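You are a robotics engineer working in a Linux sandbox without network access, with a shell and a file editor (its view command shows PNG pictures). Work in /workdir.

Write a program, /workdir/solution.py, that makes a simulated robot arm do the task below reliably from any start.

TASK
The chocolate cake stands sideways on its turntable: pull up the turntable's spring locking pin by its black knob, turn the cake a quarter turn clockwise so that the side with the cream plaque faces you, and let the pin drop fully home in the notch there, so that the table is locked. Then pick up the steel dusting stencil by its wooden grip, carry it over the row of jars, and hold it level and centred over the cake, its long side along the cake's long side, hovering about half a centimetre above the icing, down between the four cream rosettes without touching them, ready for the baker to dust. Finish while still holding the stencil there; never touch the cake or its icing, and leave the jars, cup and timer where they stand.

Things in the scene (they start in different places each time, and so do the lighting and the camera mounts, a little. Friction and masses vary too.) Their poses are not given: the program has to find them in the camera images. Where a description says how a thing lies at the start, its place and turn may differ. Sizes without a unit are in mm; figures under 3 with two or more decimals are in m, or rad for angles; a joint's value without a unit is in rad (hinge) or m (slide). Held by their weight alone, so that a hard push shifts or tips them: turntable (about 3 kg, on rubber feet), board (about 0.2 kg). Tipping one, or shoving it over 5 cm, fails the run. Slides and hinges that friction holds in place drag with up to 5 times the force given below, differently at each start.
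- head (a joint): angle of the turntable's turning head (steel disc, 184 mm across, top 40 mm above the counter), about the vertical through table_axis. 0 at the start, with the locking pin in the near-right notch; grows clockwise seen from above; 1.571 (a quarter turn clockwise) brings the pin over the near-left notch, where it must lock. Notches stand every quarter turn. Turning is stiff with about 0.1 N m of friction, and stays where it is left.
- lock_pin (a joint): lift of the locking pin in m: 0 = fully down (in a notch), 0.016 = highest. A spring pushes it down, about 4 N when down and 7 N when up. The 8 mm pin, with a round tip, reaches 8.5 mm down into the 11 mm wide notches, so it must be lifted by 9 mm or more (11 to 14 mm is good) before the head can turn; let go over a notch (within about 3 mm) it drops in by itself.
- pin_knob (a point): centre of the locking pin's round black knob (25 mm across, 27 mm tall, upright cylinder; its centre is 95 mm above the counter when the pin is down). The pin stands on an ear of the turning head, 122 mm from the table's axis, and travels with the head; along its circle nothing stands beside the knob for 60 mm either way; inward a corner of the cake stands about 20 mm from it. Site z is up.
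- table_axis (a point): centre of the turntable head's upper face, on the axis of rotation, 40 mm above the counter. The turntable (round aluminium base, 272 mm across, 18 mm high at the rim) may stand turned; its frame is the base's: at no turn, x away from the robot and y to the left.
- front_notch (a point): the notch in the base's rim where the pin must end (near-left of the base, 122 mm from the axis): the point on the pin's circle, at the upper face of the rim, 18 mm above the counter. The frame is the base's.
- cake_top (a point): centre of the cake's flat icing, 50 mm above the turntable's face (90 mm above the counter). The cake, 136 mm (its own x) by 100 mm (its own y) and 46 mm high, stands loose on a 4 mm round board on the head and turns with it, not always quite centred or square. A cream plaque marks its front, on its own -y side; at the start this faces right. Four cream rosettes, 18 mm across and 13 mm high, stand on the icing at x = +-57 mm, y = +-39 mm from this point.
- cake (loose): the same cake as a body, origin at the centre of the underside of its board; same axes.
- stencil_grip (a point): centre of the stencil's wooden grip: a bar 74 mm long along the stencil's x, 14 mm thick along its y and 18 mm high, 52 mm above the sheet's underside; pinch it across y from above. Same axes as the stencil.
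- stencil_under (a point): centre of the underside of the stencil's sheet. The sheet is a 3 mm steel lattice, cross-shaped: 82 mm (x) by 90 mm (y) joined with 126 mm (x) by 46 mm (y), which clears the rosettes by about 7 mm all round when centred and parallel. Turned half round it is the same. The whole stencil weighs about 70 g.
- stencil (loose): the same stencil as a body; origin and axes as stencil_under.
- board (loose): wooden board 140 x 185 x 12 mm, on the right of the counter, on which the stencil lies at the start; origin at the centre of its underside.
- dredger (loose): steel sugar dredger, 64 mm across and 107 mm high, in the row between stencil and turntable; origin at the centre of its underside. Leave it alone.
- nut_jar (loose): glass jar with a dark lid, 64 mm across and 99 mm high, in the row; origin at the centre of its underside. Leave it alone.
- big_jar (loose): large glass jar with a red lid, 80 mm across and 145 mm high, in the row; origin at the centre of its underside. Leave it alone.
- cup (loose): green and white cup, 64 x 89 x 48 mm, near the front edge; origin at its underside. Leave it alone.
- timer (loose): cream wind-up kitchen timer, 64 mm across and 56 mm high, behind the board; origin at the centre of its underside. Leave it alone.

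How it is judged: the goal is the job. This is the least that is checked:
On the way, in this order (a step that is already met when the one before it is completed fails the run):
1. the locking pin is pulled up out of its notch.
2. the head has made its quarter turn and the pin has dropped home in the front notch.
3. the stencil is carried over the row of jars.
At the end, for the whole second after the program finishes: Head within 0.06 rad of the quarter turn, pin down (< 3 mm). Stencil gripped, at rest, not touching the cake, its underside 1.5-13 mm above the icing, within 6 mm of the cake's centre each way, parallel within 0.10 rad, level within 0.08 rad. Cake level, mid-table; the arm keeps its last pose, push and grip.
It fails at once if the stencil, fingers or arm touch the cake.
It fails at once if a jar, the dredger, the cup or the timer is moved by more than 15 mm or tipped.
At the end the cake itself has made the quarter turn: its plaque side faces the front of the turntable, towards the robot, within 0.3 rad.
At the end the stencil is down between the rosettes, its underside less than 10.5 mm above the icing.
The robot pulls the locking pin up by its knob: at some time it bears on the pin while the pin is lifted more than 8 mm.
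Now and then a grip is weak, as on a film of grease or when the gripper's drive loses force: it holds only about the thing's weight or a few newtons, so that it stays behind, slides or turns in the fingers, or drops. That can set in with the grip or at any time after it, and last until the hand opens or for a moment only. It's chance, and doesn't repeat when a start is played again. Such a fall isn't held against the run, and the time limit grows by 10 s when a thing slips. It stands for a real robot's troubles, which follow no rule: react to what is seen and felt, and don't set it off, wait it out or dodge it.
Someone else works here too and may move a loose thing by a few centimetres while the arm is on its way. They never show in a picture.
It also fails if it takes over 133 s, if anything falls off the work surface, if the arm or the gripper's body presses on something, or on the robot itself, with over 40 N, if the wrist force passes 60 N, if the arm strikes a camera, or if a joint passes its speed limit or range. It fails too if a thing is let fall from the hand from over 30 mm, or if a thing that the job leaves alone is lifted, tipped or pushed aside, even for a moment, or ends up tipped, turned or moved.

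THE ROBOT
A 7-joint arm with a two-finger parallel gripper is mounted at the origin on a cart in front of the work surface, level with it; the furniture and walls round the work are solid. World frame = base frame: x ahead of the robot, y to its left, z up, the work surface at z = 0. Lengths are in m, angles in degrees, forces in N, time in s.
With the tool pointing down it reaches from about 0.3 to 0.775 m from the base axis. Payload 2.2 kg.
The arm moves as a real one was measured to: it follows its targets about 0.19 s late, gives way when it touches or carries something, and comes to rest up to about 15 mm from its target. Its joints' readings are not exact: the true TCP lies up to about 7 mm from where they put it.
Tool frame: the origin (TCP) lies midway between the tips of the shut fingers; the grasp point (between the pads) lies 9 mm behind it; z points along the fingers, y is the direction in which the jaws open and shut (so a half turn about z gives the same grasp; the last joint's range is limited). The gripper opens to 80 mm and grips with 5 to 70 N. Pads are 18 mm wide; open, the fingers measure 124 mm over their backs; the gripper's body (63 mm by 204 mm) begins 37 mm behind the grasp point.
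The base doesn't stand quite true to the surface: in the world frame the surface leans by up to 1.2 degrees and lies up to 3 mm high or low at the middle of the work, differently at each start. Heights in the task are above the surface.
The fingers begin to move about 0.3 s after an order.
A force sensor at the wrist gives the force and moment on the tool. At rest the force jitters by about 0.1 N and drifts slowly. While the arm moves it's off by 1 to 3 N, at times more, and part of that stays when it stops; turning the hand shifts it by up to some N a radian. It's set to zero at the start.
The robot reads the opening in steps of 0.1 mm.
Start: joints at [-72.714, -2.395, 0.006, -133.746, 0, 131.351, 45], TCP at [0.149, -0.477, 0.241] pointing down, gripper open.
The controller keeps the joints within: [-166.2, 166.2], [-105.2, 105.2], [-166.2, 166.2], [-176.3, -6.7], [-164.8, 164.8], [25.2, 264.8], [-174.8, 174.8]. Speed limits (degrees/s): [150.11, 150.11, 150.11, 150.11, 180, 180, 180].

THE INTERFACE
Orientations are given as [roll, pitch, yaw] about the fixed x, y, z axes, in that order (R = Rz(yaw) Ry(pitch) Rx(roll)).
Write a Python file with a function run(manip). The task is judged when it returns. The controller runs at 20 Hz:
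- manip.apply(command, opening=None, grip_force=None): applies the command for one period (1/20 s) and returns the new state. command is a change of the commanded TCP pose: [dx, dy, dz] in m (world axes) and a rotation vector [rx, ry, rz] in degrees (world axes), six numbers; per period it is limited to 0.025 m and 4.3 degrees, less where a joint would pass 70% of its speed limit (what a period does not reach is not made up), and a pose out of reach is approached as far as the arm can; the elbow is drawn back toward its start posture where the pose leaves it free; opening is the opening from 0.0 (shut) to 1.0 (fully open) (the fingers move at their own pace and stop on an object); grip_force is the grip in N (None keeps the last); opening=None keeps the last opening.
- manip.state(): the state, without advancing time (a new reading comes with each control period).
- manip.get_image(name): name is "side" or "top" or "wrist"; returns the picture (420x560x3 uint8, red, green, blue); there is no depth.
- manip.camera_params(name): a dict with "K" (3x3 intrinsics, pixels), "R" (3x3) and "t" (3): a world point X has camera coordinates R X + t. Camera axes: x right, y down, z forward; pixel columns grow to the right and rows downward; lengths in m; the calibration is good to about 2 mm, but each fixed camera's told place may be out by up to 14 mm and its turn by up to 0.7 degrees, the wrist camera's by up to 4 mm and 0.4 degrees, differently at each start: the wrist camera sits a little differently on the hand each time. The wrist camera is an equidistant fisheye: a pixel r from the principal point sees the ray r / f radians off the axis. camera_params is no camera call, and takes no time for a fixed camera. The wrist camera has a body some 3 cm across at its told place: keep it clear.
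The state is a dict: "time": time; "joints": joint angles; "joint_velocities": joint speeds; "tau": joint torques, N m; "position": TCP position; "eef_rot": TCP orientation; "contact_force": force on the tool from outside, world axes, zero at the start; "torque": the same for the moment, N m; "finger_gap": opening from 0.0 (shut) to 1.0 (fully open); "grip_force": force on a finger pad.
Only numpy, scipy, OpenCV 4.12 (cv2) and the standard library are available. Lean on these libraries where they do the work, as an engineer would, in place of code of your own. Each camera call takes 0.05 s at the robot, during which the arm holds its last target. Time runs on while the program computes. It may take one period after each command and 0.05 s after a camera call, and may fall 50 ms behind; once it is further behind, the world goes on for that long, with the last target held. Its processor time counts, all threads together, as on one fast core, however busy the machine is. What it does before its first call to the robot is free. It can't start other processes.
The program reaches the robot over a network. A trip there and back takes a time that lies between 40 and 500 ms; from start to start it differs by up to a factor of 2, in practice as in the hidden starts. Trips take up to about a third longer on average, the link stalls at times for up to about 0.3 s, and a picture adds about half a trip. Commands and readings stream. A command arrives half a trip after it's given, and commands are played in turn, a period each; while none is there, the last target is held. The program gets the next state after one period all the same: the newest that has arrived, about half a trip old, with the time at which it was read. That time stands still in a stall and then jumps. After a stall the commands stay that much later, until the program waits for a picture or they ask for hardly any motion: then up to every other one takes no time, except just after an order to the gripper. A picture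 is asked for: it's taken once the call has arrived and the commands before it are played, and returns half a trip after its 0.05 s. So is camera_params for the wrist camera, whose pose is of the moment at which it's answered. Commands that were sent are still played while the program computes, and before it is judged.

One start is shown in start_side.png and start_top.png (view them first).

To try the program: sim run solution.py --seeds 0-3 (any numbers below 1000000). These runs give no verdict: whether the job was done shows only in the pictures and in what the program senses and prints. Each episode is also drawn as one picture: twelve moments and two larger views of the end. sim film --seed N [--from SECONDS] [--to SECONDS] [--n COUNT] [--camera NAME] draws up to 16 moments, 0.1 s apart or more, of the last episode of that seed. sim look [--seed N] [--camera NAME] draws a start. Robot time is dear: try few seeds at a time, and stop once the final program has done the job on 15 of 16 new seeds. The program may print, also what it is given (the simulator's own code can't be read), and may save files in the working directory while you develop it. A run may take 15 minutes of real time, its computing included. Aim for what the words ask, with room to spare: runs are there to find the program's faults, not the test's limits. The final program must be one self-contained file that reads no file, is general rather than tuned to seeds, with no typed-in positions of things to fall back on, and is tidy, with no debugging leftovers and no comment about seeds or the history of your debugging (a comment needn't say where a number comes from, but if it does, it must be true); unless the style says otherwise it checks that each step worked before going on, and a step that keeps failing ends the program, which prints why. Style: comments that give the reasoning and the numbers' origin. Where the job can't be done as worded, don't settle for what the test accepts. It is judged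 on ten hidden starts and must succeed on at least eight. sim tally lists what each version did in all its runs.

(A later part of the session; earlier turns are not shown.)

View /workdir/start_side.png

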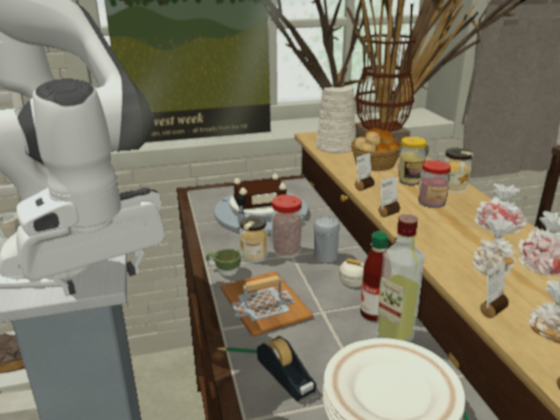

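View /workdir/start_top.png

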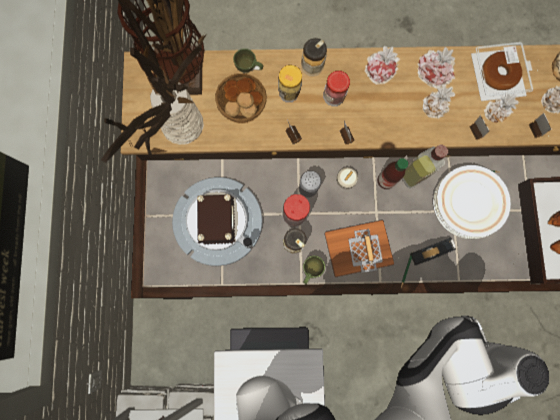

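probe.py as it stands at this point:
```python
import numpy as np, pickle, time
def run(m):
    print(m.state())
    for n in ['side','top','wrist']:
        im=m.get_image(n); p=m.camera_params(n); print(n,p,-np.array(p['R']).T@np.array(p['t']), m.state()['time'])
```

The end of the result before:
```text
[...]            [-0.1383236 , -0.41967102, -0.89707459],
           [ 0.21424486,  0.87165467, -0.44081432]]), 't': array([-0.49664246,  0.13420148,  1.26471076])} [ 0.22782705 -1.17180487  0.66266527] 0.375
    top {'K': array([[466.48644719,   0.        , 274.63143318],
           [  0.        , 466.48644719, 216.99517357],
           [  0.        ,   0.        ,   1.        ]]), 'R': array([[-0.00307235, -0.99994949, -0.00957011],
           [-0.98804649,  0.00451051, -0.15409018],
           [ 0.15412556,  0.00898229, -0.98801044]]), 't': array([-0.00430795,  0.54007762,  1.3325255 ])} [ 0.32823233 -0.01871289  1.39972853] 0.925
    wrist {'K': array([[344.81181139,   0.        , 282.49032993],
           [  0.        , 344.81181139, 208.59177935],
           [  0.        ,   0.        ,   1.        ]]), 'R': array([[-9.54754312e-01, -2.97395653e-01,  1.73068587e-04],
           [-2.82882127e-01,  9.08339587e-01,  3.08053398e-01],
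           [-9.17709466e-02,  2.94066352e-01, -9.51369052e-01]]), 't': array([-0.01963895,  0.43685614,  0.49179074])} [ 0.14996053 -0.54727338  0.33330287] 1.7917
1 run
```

```bash
cd /workdir; for s in 0 1 3 4 5; do sim look --seed $s --camera top; done; python3 -c "
import cv2,numpy as np
I=[cv2.imread(f'pics/look_{i}.png') for i in range(4,10)]
I=[cv2.resize(i[120:320,130:450],None,fx=2.5,fy=2.5,interpolation=cv2.INTER_CUBIC) for i in I]
cv2.imwrite('m.png',np.vstack([np.hstack(I[i:i+2]) for i in (0,2,4)]))"
```

View /workdir/m.png

View /workdir/pics/look_3.png

```text
picture: /workdir/pics/look_5.png
picture: /workdir/pics/look_6.png
picture: /workdir/pics/look_7.png
picture: /workdir/pics/look_8.png
picture: /workdir/pics/look_9.png
```

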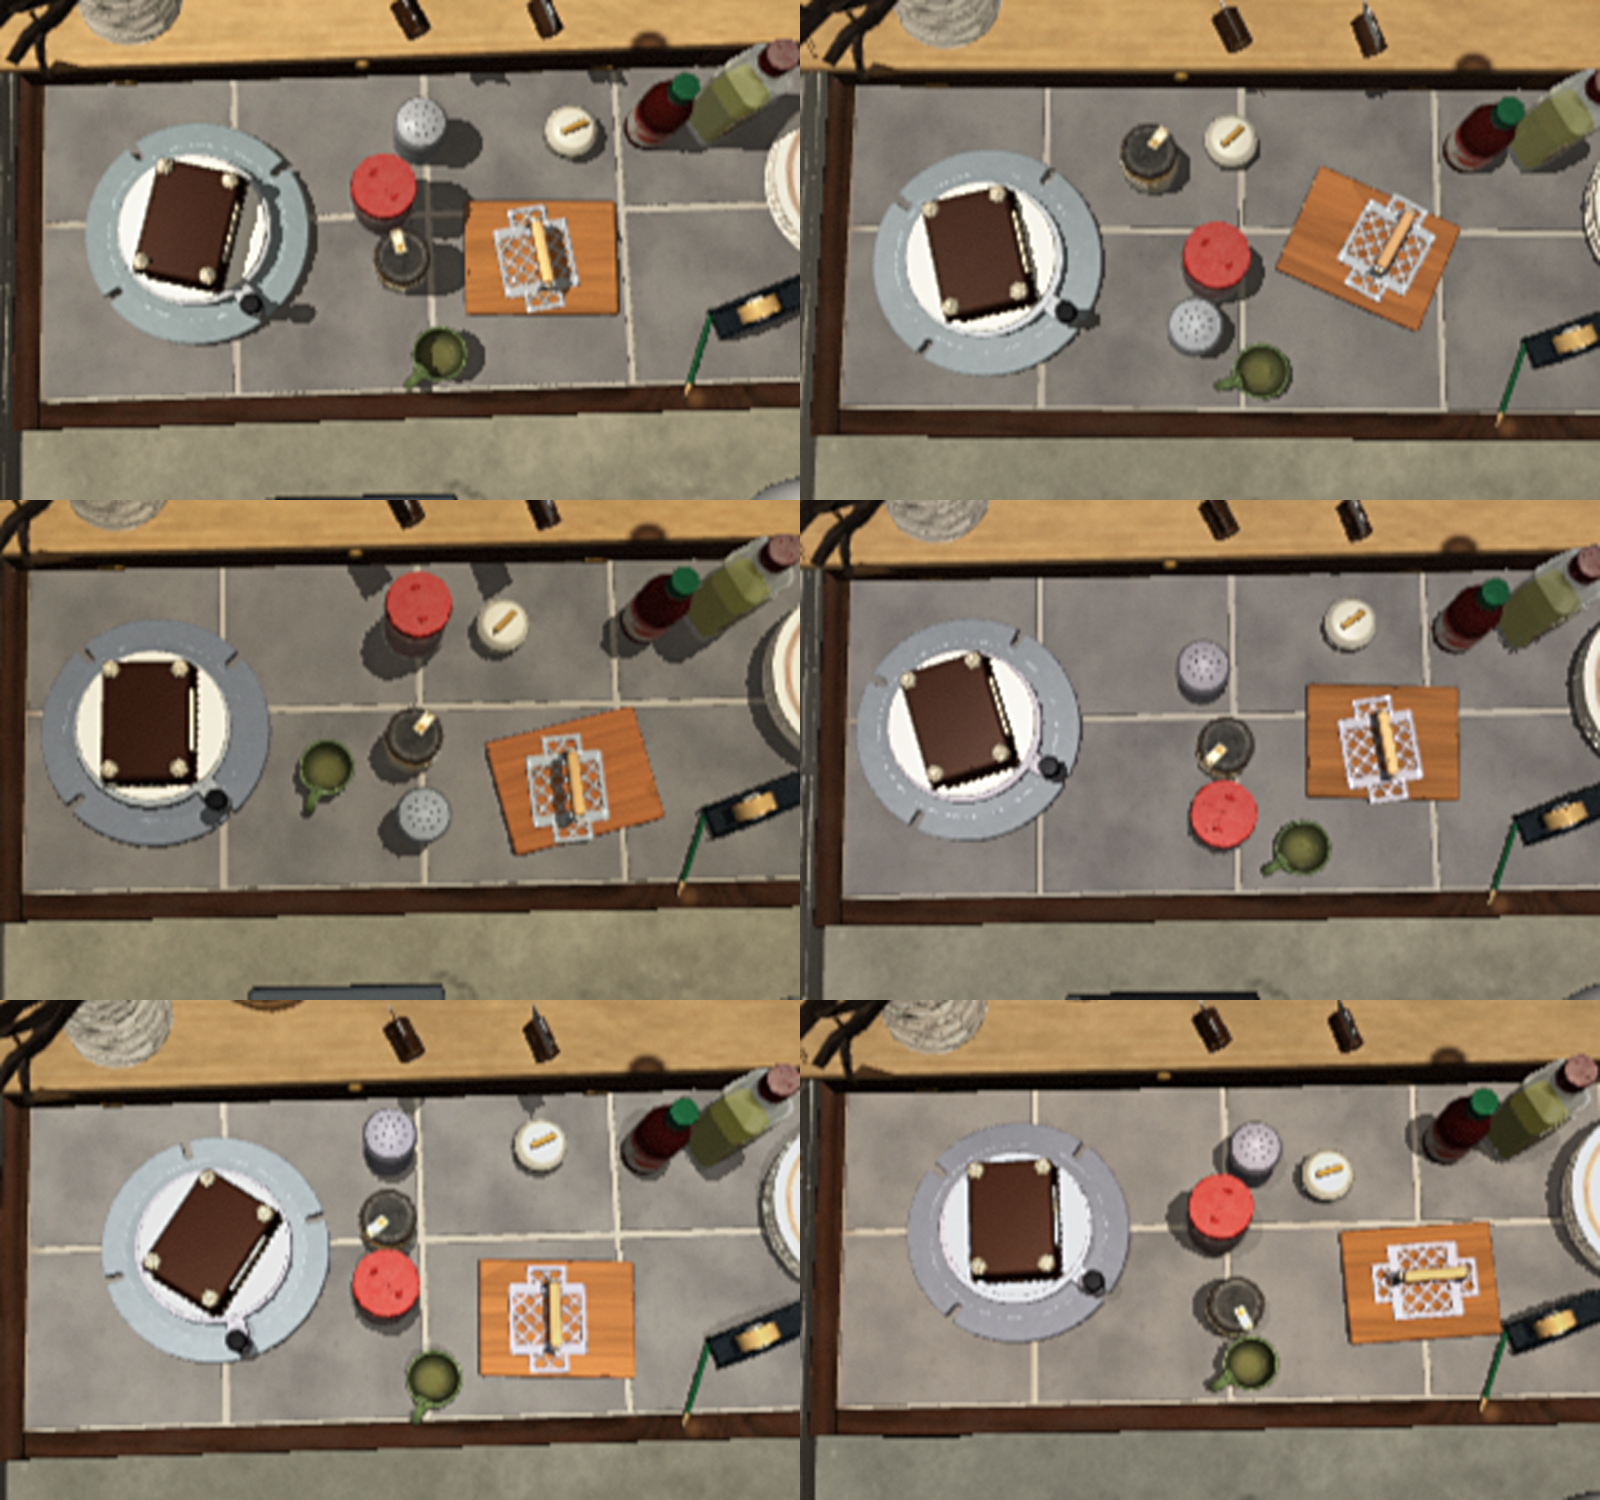

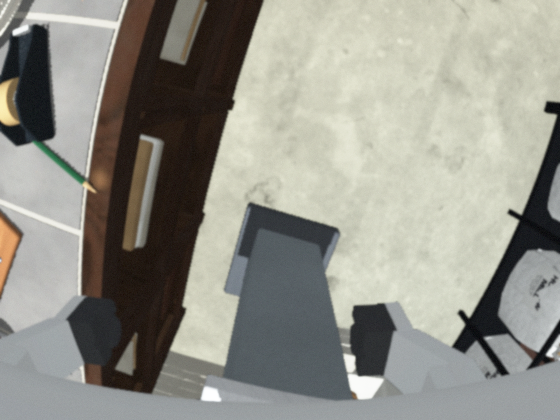

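```bash
cd /workdir; mkdir -p tops data; time (for s in $(seq 6 29); do f=$(sim look --seed $s --camera top | awk '{print $2}'); cp $f tops/$s.png; done); python3 -c "
import cv2,numpy as np
I=[cv2.imread(f'tops/{i}.png') for i in range(6,30)]
I=[cv2.resize(i[130:310,130:460],None,fx=1.4,fy=1.4,interpolation=cv2.INTER_CUBIC) for i in I]
cv2.imwrite('m.png',np.vstack([np.hstack(I[i:i+4]) for i in range(0,24,4)]))"
```

View /workdir/m.png

```text

real	1m23.178s
user	0m0.791s
sys	0m0.186s
```

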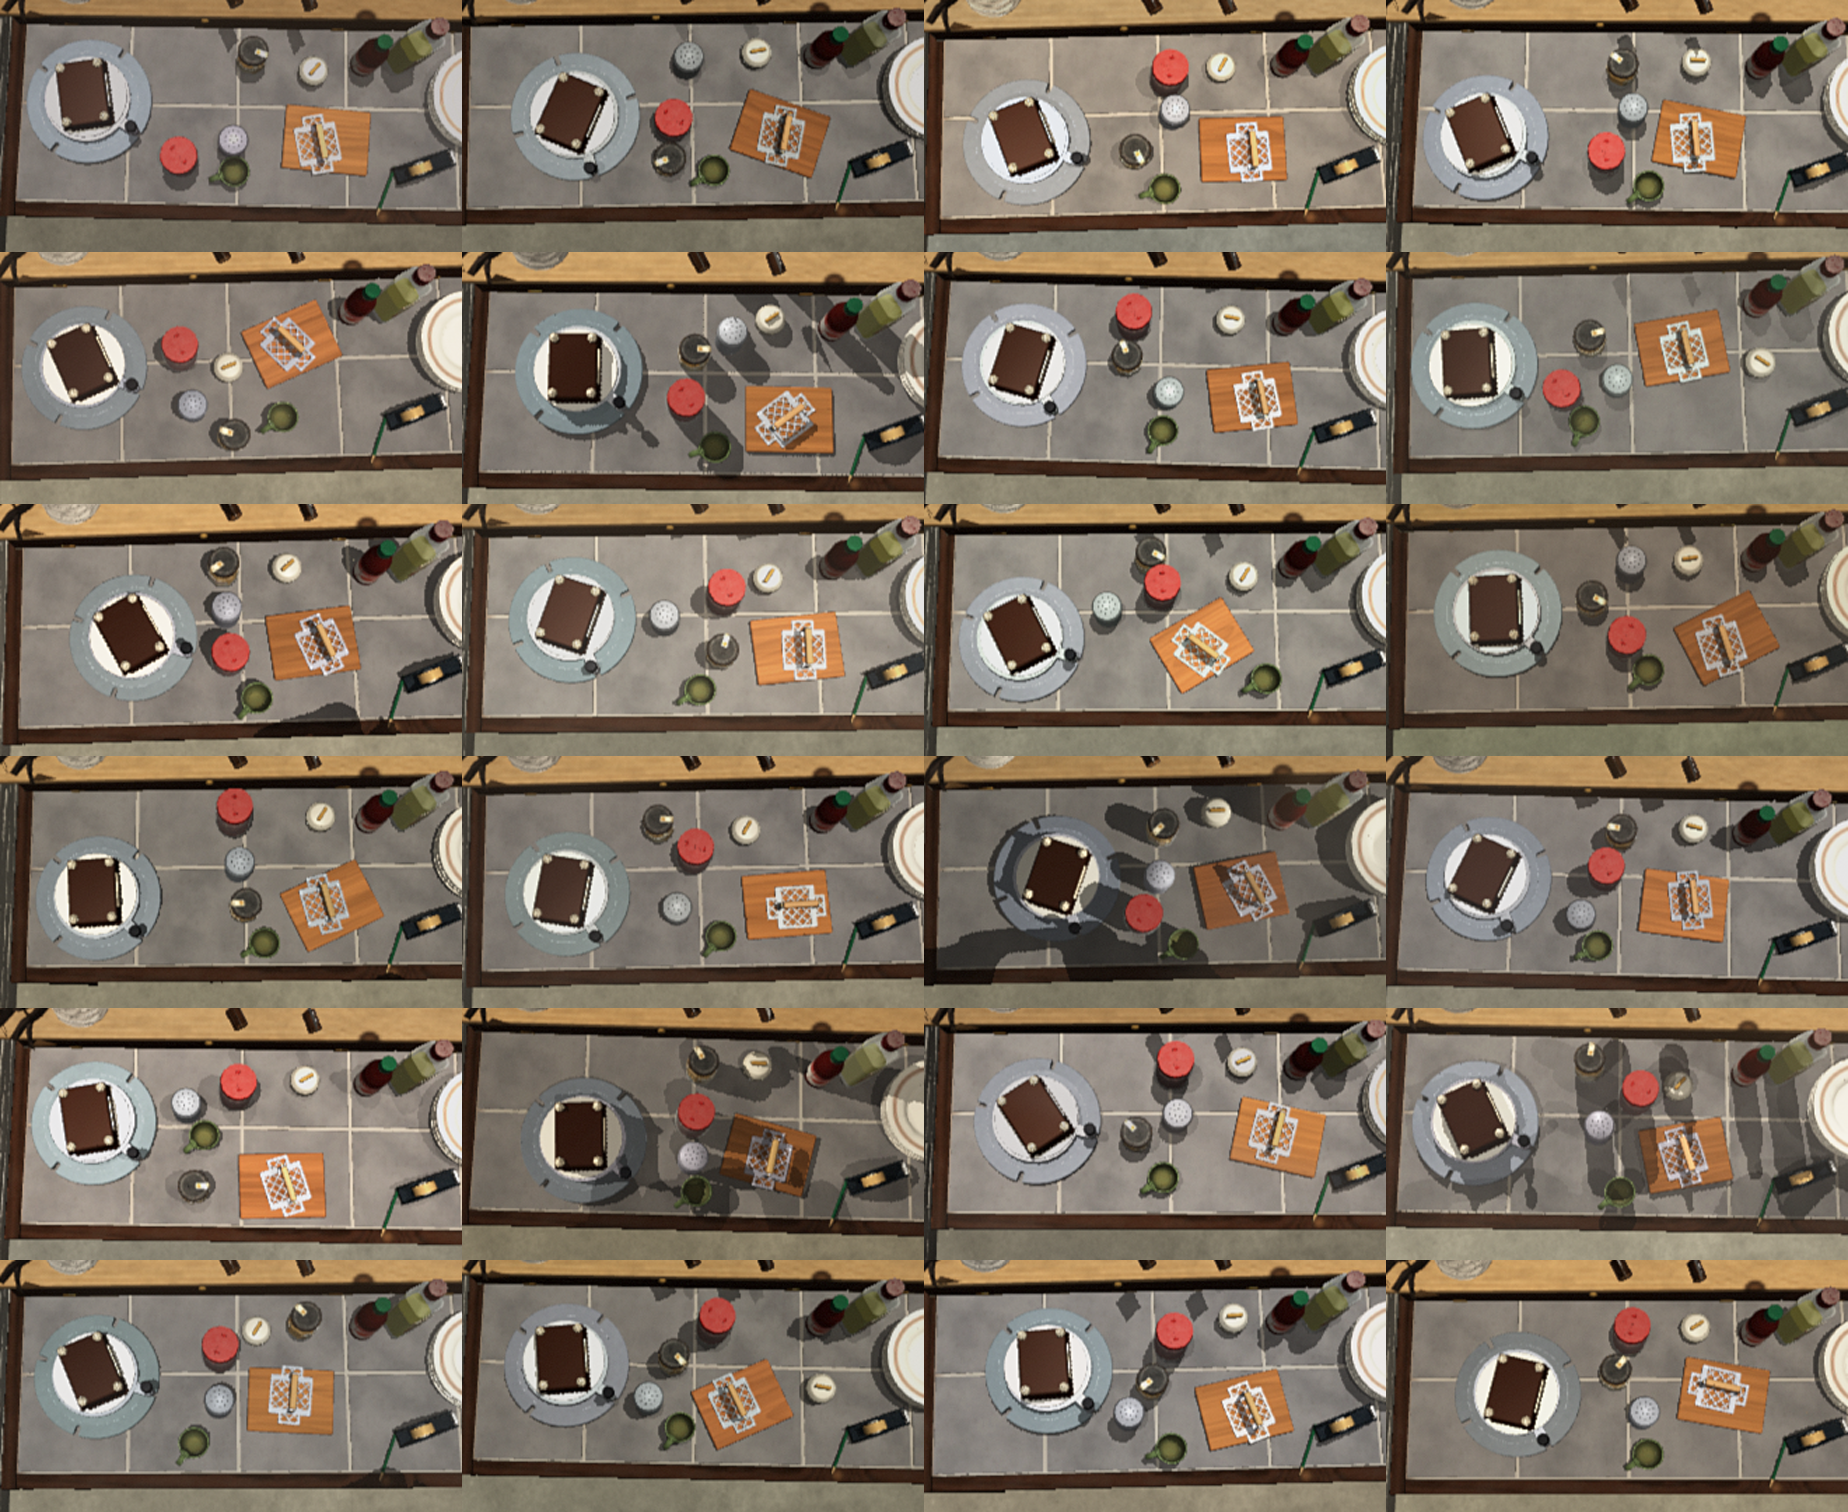

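```bash
cd /workdir; cat > probe.py <<'E'
import numpy as np, pickle, cv2
from scipy.spatial.transform import Rotation as Rot
def down(y): return Rot.from_euler('xyz',[180,0,y],degrees=True)
def run(m):
    s=m.state(); C={'p':s['position'].copy(),'R':Rot.from_euler('xyz',s['eef_rot'],degrees=True)}
    log=[];shots=[]
    def step(p,R,**k):
        s=m.apply(np.r_[p-C['p'],(R*C['R'].inv()).as_rotvec(degrees=True)],**k);C['p']=p;C['R']=R;log.append((p,R.as_matrix(),s))
    def move(p,y,w=20):
        p=np.array(p,float);p0,R0=C['p'],C['R'];rv=(down(y)*R0.inv()).as_rotvec()
        n=int(max(np.linalg.norm(p-p0)/.25,np.linalg.norm(rv)/.8,.6)*20)
        for i in range(1,n+1):
            u=i/n;u=u*u*(3-2*u);step(p0+u*(p-p0),Rot.from_rotvec(rv*u)*R0)
        for i in range(w): step(C['p'],C['R'])
    def shot():
        im=m.get_image('wrist');c=m.camera_params('wrist');step(C['p'],C['R']);s=m.state();shots.append((im,c,s))
        R=Rot.from_euler('xyz',s['eef_rot'],degrees=True)
        print(round(s['time'],2),'err',((s['position']-C['p'])*1e3).round(1),(R*C['R'].inv()).as_rotvec(degrees=True).round(2),'cam',(R.inv().apply(-c['R'].T@c['t']-s['position'])*1e3).round(2),(R.inv()*Rot.from_matrix(c['R'].T)).as_euler('xyz',degrees=True).round(2),s['contact_force'].round(1))
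    top=m.get_image('top');tc=m.camera_params('top');side=m.get_image('side');sc=m.camera_params('side')
    def back(u,v,z):
        o=-tc['R'].T@tc['t'];d=tc['R'].T@np.linalg.solve(tc['K'],[u,v,1]);return o+d*(z-o[2])/d[2]
    h=cv2.cvtColor(top,cv2.COLOR_RGB2HSV).astype(int)
    def blob(mask,x0,x1,op):
        M=np.zeros(mask.shape,np.uint8);M[165:280,x0:x1]=mask[165:280,x0:x1]
        M=cv2.morphologyEx(M,op,np.ones((11,11)));M=cv2.morphologyEx(M,cv2.MORPH_OPEN,np.ones((17,17)))
        n,l,st,c=cv2.connectedComponentsWithStats(M);return c[1+st[1:,4].argmax()]
    cake=back(*blob((h[...,2]<110)&(h[...,1]>70),150,280,cv2.MORPH_OPEN),.09)
    b=back(*blob((h[...,0]>7)&(h[...,0]<18)&(h[...,1]>120),280,420,cv2.MORPH_CLOSE),.012)
    print(cake,b)
    shot()
    move([.40,-.3,.33],-30,0)
    move([b[0]-.03,b[1],.25],0);shot()
    move([b[0]-.03,b[1],.16],0);shot()
    move([b[0]-.01,b[1]-.02,.16],80);shot()
    move([b[0]-.03,b[1],.25],40,0)
    move([cake[0]-.06,cake[1],.26],0);shot()
    move([cake[0]-.085,cake[1]-.085,.17],45);shot()
    move([cake[0],cake[1],.20],90);shot()
    move([cake[0],cake[1],.14],90);shot()
    for i in range(30): step(C['p'],C['R'],opening=14/80)
    shot()
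    pickle.dump(dict(top=(top,tc),side=(side,sc),shots=shots,log=log),open('data/probe_%d.pkl'%(cake[1]*1e4),'wb'))
E
time sim run probe.py --seeds 0; sim run probe.py --seeds 20; ls data
python3 -c "
import cv2,numpy as np,pickle,glob
for k,f in enumerate(sorted(glob.glob('data/probe*'))):
  I=[s[0][...,::-1] for s in pickle.load(open(f,'rb'))['shots']]
  cv2.imwrite(f'm{k}.png',np.vstack([np.hstack(I[i:i+3]) for i in range(0,9,3)]))"
```

View /workdir/m0.png

View /workdir/m1.png

```text
seed 0: ran (28.8 s)
  peaks (forces smoothed over 0.04 s; joint_speed as a share of its limit): {'wrist_N': 1.73, 'joint_speed': 0.44}
  printed:
    [0.52197218 0.20602699 0.09      ] [ 0.53700274 -0.25274629  0.012     ]
    1.85 err [ 0. -0. -0.] [-0. -0.  0.] cam [ 66.87  19.57 -91.19] [-1.804e+01  1.000e-02  9.000e+01] [ 0.3  0.4 -0.1]
    5.66 err [-1.3  2.3 -0.5] [ 0.25  0.35 -0.66] cam [ 66.88  19.54 -91.19] [-1.804e+01  1.000e-02  9.000e+01] [-0.6 -0.2 -0.3]
    8.18 err [-0.3  1.4 -2.7] [ 0.48  0.78 -0.27] cam [ 66.89  19.55 -91.2 ] [-1.804e+01  1.000e-02  9.000e+01] [-0.1  0.2 -0.2]
    11.81 err [-0.5  1.1  1.1] [-0.71 -0.59 -0.42] cam [ 66.9   19.57 -91.18] [-1.804e+01  1.000e-02  9.000e+01] [-0.7 -0.6 -0.4]
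    16.39 err [-2.5 -2.5  1. ] [0.23 0.39 0.61] cam [ 66.87  19.55 -91.2 ] [-1.804e+01  1.000e-02  9.000e+01] [-0.6 -0.1 -0. ]
    19.27 err [1.4 1.2 1.5] [ 0.18  0.93 -0.96] cam [ 66.87  19.56 -91.19] [-1.804e+01  1.000e-02  9.000e+01] [-0.4 -0.6 -0.1]
    22.14 err [0.6 0.7 0. ] [ 0.76 -0.94 -0.85] cam [ 66.89  19.56 -91.19] [-1.804e+01  1.000e-02  9.000e+01] [-0.2 -0.4 -0. ]
    24.68 err [-0.6 -0.  -0.6] [ 0.02  0.84 -0.84] cam [ 66.88  19.56 -91.19] [-1.804e+01  1.000e-02  9.000e+01] [-0.2 -0.7 -0.1]
    27.18 err [-0.4 -0.6 -0.7] [-0.24  0.73 -0.7 ] cam [ 66.88  19.57 -91.19] [-1.804e+01  1.000e-02  9.000e+01] [-0.4 -1.  -0. ]
seed 0 drawn, picture: /workdir/pics/film_2_0.png
1 run
seed 20: ran (33.3 s)
  peaks (forces smoothed over 0.04 s; joint_speed as a share of its limit): {'wrist_N': 1.47, 'joint_speed': 0.43}
  printed:
    [0.52072727 0.10104345 0.09      ] [ 0.49387807 -0.29613343  0.012     ]
    2.74 err [ 0. -0.  0.] [-0. -0. -0.] cam [ 66.88  19.56 -91.19] [-1.804e+01  1.000e-02  9.000e+01] [-0.1 -0.1  0.2]
    7.03 err [-0.9  3.2 -0.2] [ 0.5   0.21 -0.74] cam [ 66.88  19.56 -91.19] [-1.804e+01  1.000e-02  9.000e+01] [-0.4 -0.2  0. ]
    10.03 err [-0.   1.9 -2.4] [ 0.71  0.62 -0.23] cam [ 66.88  19.56 -91.2 ] [-1.804e+01  1.000e-02  9.000e+01] [-0.1 -0.4  0.2]
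    14.11 err [-0.3  1.8  1.3] [-0.57 -0.6  -0.52] cam [ 66.88  19.56 -91.2 ] [-1.804e+01  1.000e-02  9.000e+01] [-0.1 -0.2 -0.2]
    18.93 err [ 0.1 -1.1  0.5] [0.26 0.23 0.65] cam [ 66.88  19.57 -91.19] [-1.804e+01  1.000e-02  9.000e+01] [-0.4 -0.3  0.1]
    22.26 err [1.4 1.2 1.6] [ 0.34  0.82 -0.94] cam [ 66.88  19.56 -91.19] [-1.804e+01  1.000e-02  9.000e+01] [-0.3 -0.3 -0.2]
    25.6 err [ 0.6  1.3 -0. ] [ 0.67 -1.07 -0.9 ] cam [ 66.87  19.56 -91.19] [-1.804e+01  1.000e-02  9.000e+01] [-0.1 -0.6 -0.1]
    28.59 err [-0.8  0.6 -0.6] [ 0.26  0.83 -0.77] cam [ 66.88  19.56 -91.2 ] [-1.804e+01  1.000e-02  9.000e+01] [ 0.3 -0.3 -0. ]
    31.49 err [-0.7  0.3 -0.7] [ 0.07  0.79 -0.75] cam [ 66.88  19.57 -91.2 ] [-1.804e+01  1.000e-02  9.000e+01] [-0.4 -0.5 -0.1]
seed 20 drawn, picture: /workdir/pics/film_3_20.png
1 run
probe_1010.pkl
probe_2060.pkl

real	0m34.701s
user	0m0.039s
sys	0m0.007s
```

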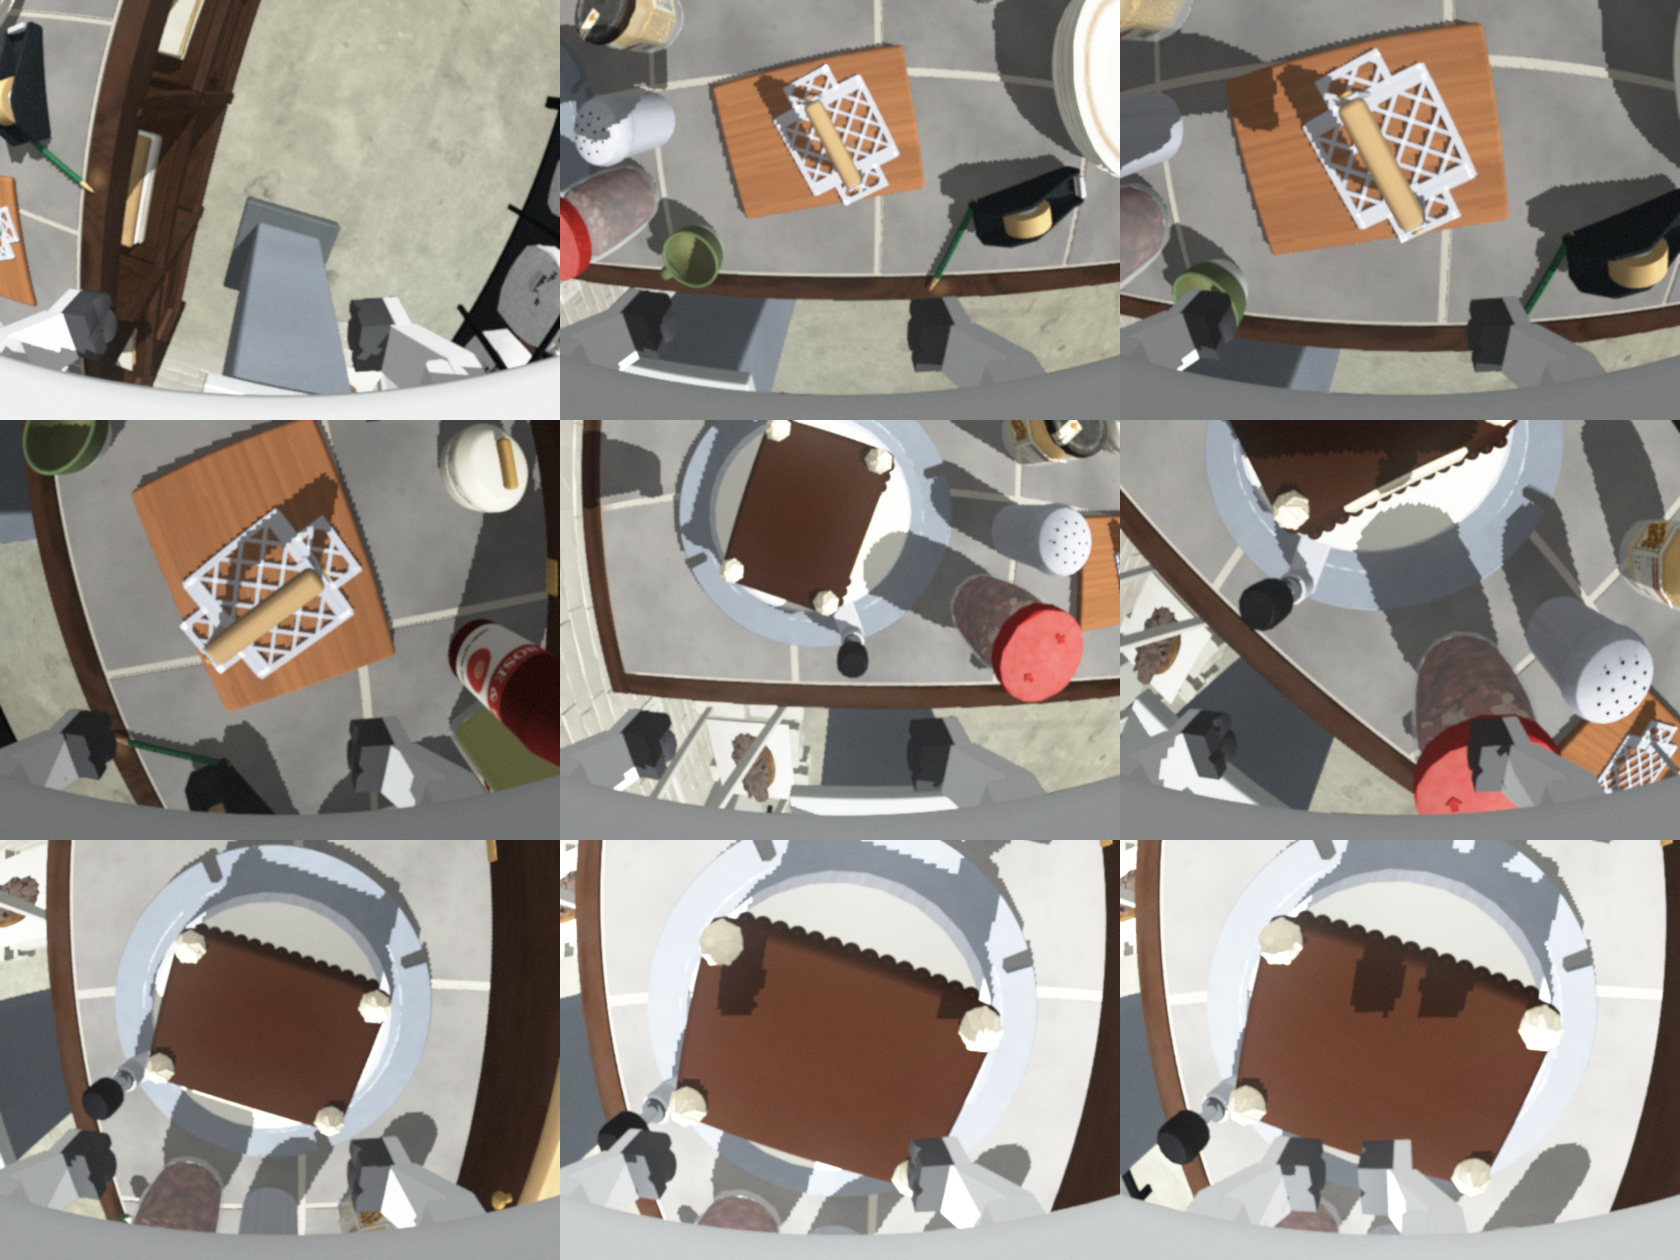

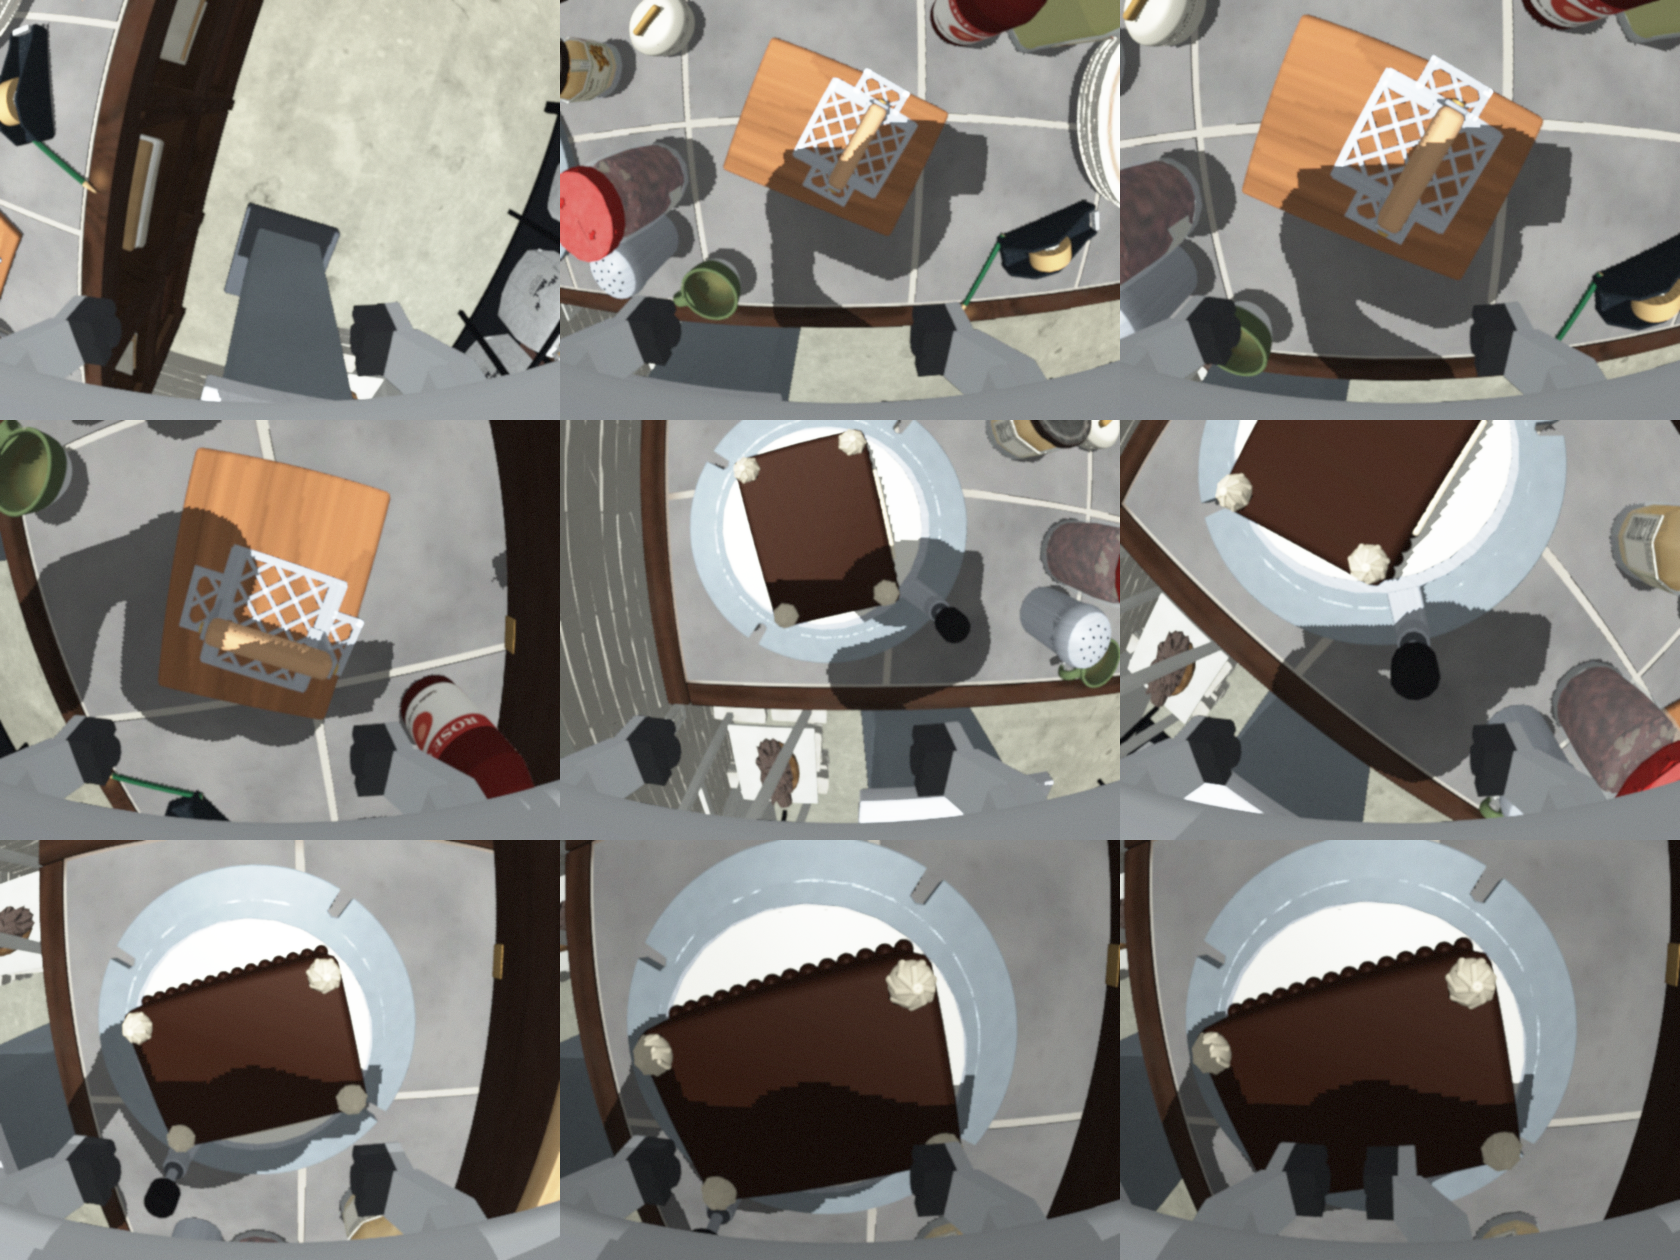

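```bash
cd /workdir; cat > dev.py <<'E'
import cv2,numpy as np,pickle,glob
def proj(c,X):
    P=X@c['R'].T+c['t'];r=np.hypot(P[...,0],P[...,1]);th=np.arctan2(r,P[...,2])
    return P[...,:2]*(c['K'][0,0]*th/np.maximum(r,1e-9))[...,None]+c['K'][:2,2]
def back(c,uv,z):
    d=(np.array(uv)-c['K'][:2,2])/c['K'][0,0];th=np.linalg.norm(d);d=c['R'].T@np.r_[d/th*np.sin(th),np.cos(th)];o=-c['R'].T@c['t'];return o+d*(z-o[2])/d[2]
def ortho(im,c,p,yaw,half,res):
    g=np.arange(-half,half,res);u,v=np.meshgrid(g,-g);a=np.radians(yaw)
    X=np.stack([p[0]+u*np.cos(a)-v*np.sin(a),p[1]+u*np.sin(a)+v*np.cos(a),u*0+p[2]],-1)
    return cv2.remap(im,proj(c,X).astype(np.float32),None,cv2.INTER_CUBIC)
E
python3 -c "
from dev import *
A=pickle.load(open('data/probe_1010.pkl','rb'))['shots'];B=pickle.load(open('data/probe_2060.pkl','rb'))['shots']
O=[]
for s,uv,y in [(A[2],(270,147),29),(A[3],(272,175),29),(B[2],(298,147),-28),(B[3],(272,198),-28)]:
  O.append(ortho(s[0],s[1],back(s[1],uv,.015),y,.08,.0002)[100:700,:,::-1])
cv2.imwrite('m0.png',np.vstack([np.hstack(O[:2]),np.hstack(O[2:])]))
O=[cv2.resize(s[0][40:380,20:460,::-1],None,fx=2,fy=2,interpolation=cv2.INTER_CUBIC) for s in (A[8],B[8])]
for s in (A[8],B[8]):
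  f=cv2.GaussianBlur(s[0].astype(np.float32),(0,0),.7);k=(f[...,0]-f[...,1])/(f[...,0]+f[...,1]+6)
  O.append(cv2.resize(cv2.cvtColor(np.clip(60+k*600,0,255).astype(np.uint8),8)[40:380,20:460],None,fx=2,fy=2))
cv2.imwrite('m1.png',np.vstack([np.hstack(O[:2]),np.hstack(O[2:])]))
L=pickle.load(open('data/probe_2060.pkl','rb'))['log']
for p,R,s in L[85:135:2]: print(round(s['time'],2),(p*1e3).round(1),((s['position']-p)*1e3).round(1),s['contact_force'].round(2),s['torque'].round(3))
"
```

View /workdir/m0.png

View /workdir/m1.png

```text
6.97 [ 507.  -252.7  160. ] [-0.3  2.2 -2.4] [-0.95 -0.17 -0.09] [-0.024  0.015  0.005]
7.07 [ 507.  -252.7  160. ] [-0.1  2.2 -2.3] [-0.8  -0.1  -0.06] [-0.019  0.034  0.01 ]
7.17 [ 507.  -252.7  160. ] [-0.   2.2 -2.4] [-0.75  0.2   0.14] [-0.006  0.035  0.009]
7.26 [ 507.  -252.7  160. ] [-0.1  2.1 -2.5] [-0.82  0.05 -0.22] [-0.02   0.034  0.014]
8.23 [ 507.1 -252.8  160. ] [-0.3  1.5 -2.7] [-0.09  0.13 -0.06] [-0.011  0.01   0.014]
8.34 [ 507.4 -253.2  160. ] [-0.7  1.8 -2.7] [-0.38  0.25  0.05] [-0.006  0.006 -0.002]
8.44 [ 508.2 -253.9  160. ] [-1.4  2.6 -2.7] [-0.45  0.22 -0.19] [-0.002  0.008  0.005]
8.53 [ 509.2 -254.9  160. ] [-2.4  3.6 -2.7] [-0.3   0.21 -0.09] [-0.001  0.008 -0.002]
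8.63 [ 510.5 -256.2  160. ] [-3.7  4.8 -2.7] [-0.2  -0.14 -0.54] [-0.019  0.012  0.001]
8.74 [ 511.9 -257.7  160. ] [-5.1  6.3 -2.6] [-0.16 -0.1  -0.05] [-0.011  0.017 -0.017]
8.84 [ 513.5 -259.3  160. ] [-6.4  7.9 -2.4] [-0.84  0.1  -0.33] [ 0.007  0.024 -0.007]
8.93 [ 515.2 -261.   160. ] [-7.6  9.3 -1.9] [-1.91 -0.18  0.07] [-0.011  0.036 -0.001]
9.03 [ 517.  -262.7  160. ] [-8.5 10.7 -1.1] [-0.73 -1.04  1.14] [-0.032  0.048 -0.005]
9.14 [ 518.8 -264.5  160. ] [-9.2 11.8  0.1] [-0.11 -0.14  0.44] [-0.005  0.033  0.007]
9.24 [ 520.5 -266.2  160. ] [-9.8 12.7  1.3] [-0.6   0.01 -0.61] [-0.007  0.045  0.012]
9.34 [ 522.1 -267.8  160. ] [-10.2  13.1   2.5] [ 0.05  0.11 -0.24] [0.008 0.033 0.023]
9.44 [ 523.5 -269.3  160. ] [-10.3  13.    3.3] [-1.06  0.26  1.21] [-0.014  0.064  0.004]
9.53 [ 524.8 -270.6  160. ] [-10.2  12.7   3.5] [-0.16 -0.38 -0.61] [-0.021  0.063  0.002]
9.64 [ 525.8 -271.6  160. ] [-9.3 11.7  3.3] [ 0.89 -1.84  0.51] [-0.04   0.073  0.013]
9.73 [ 526.6 -272.3  160. ] [-8.3 10.8  3. ] [-0.55 -0.54 -0.35] [-0.036  0.064  0.004]
9.84 [ 527.  -272.7  160. ] [-6.6  9.2  2.7] [-0.63 -0.27  0.55] [-0.032  0.07   0.011]
9.93 [ 527.  -272.7  160. ] [-5.   7.8  2.5] [-1.45 -0.04 -0.79] [-0.047  0.075  0.023]
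10.04 [ 527.  -272.7  160. ] [-3.3  6.2  2.3] [-0.62  0.28 -0.46] [-0.039  0.075  0.021]
10.13 [ 527.  -272.7  160. ] [-2.   5.1  2.1] [ 0.21 -0.33 -1.29] [-0.048  0.07   0.021]
10.24 [ 527.  -272.7  160. ] [-0.9  4.1  1.9] [-1.28 -0.1   0.38] [-0.048  0.08   0.015]
```

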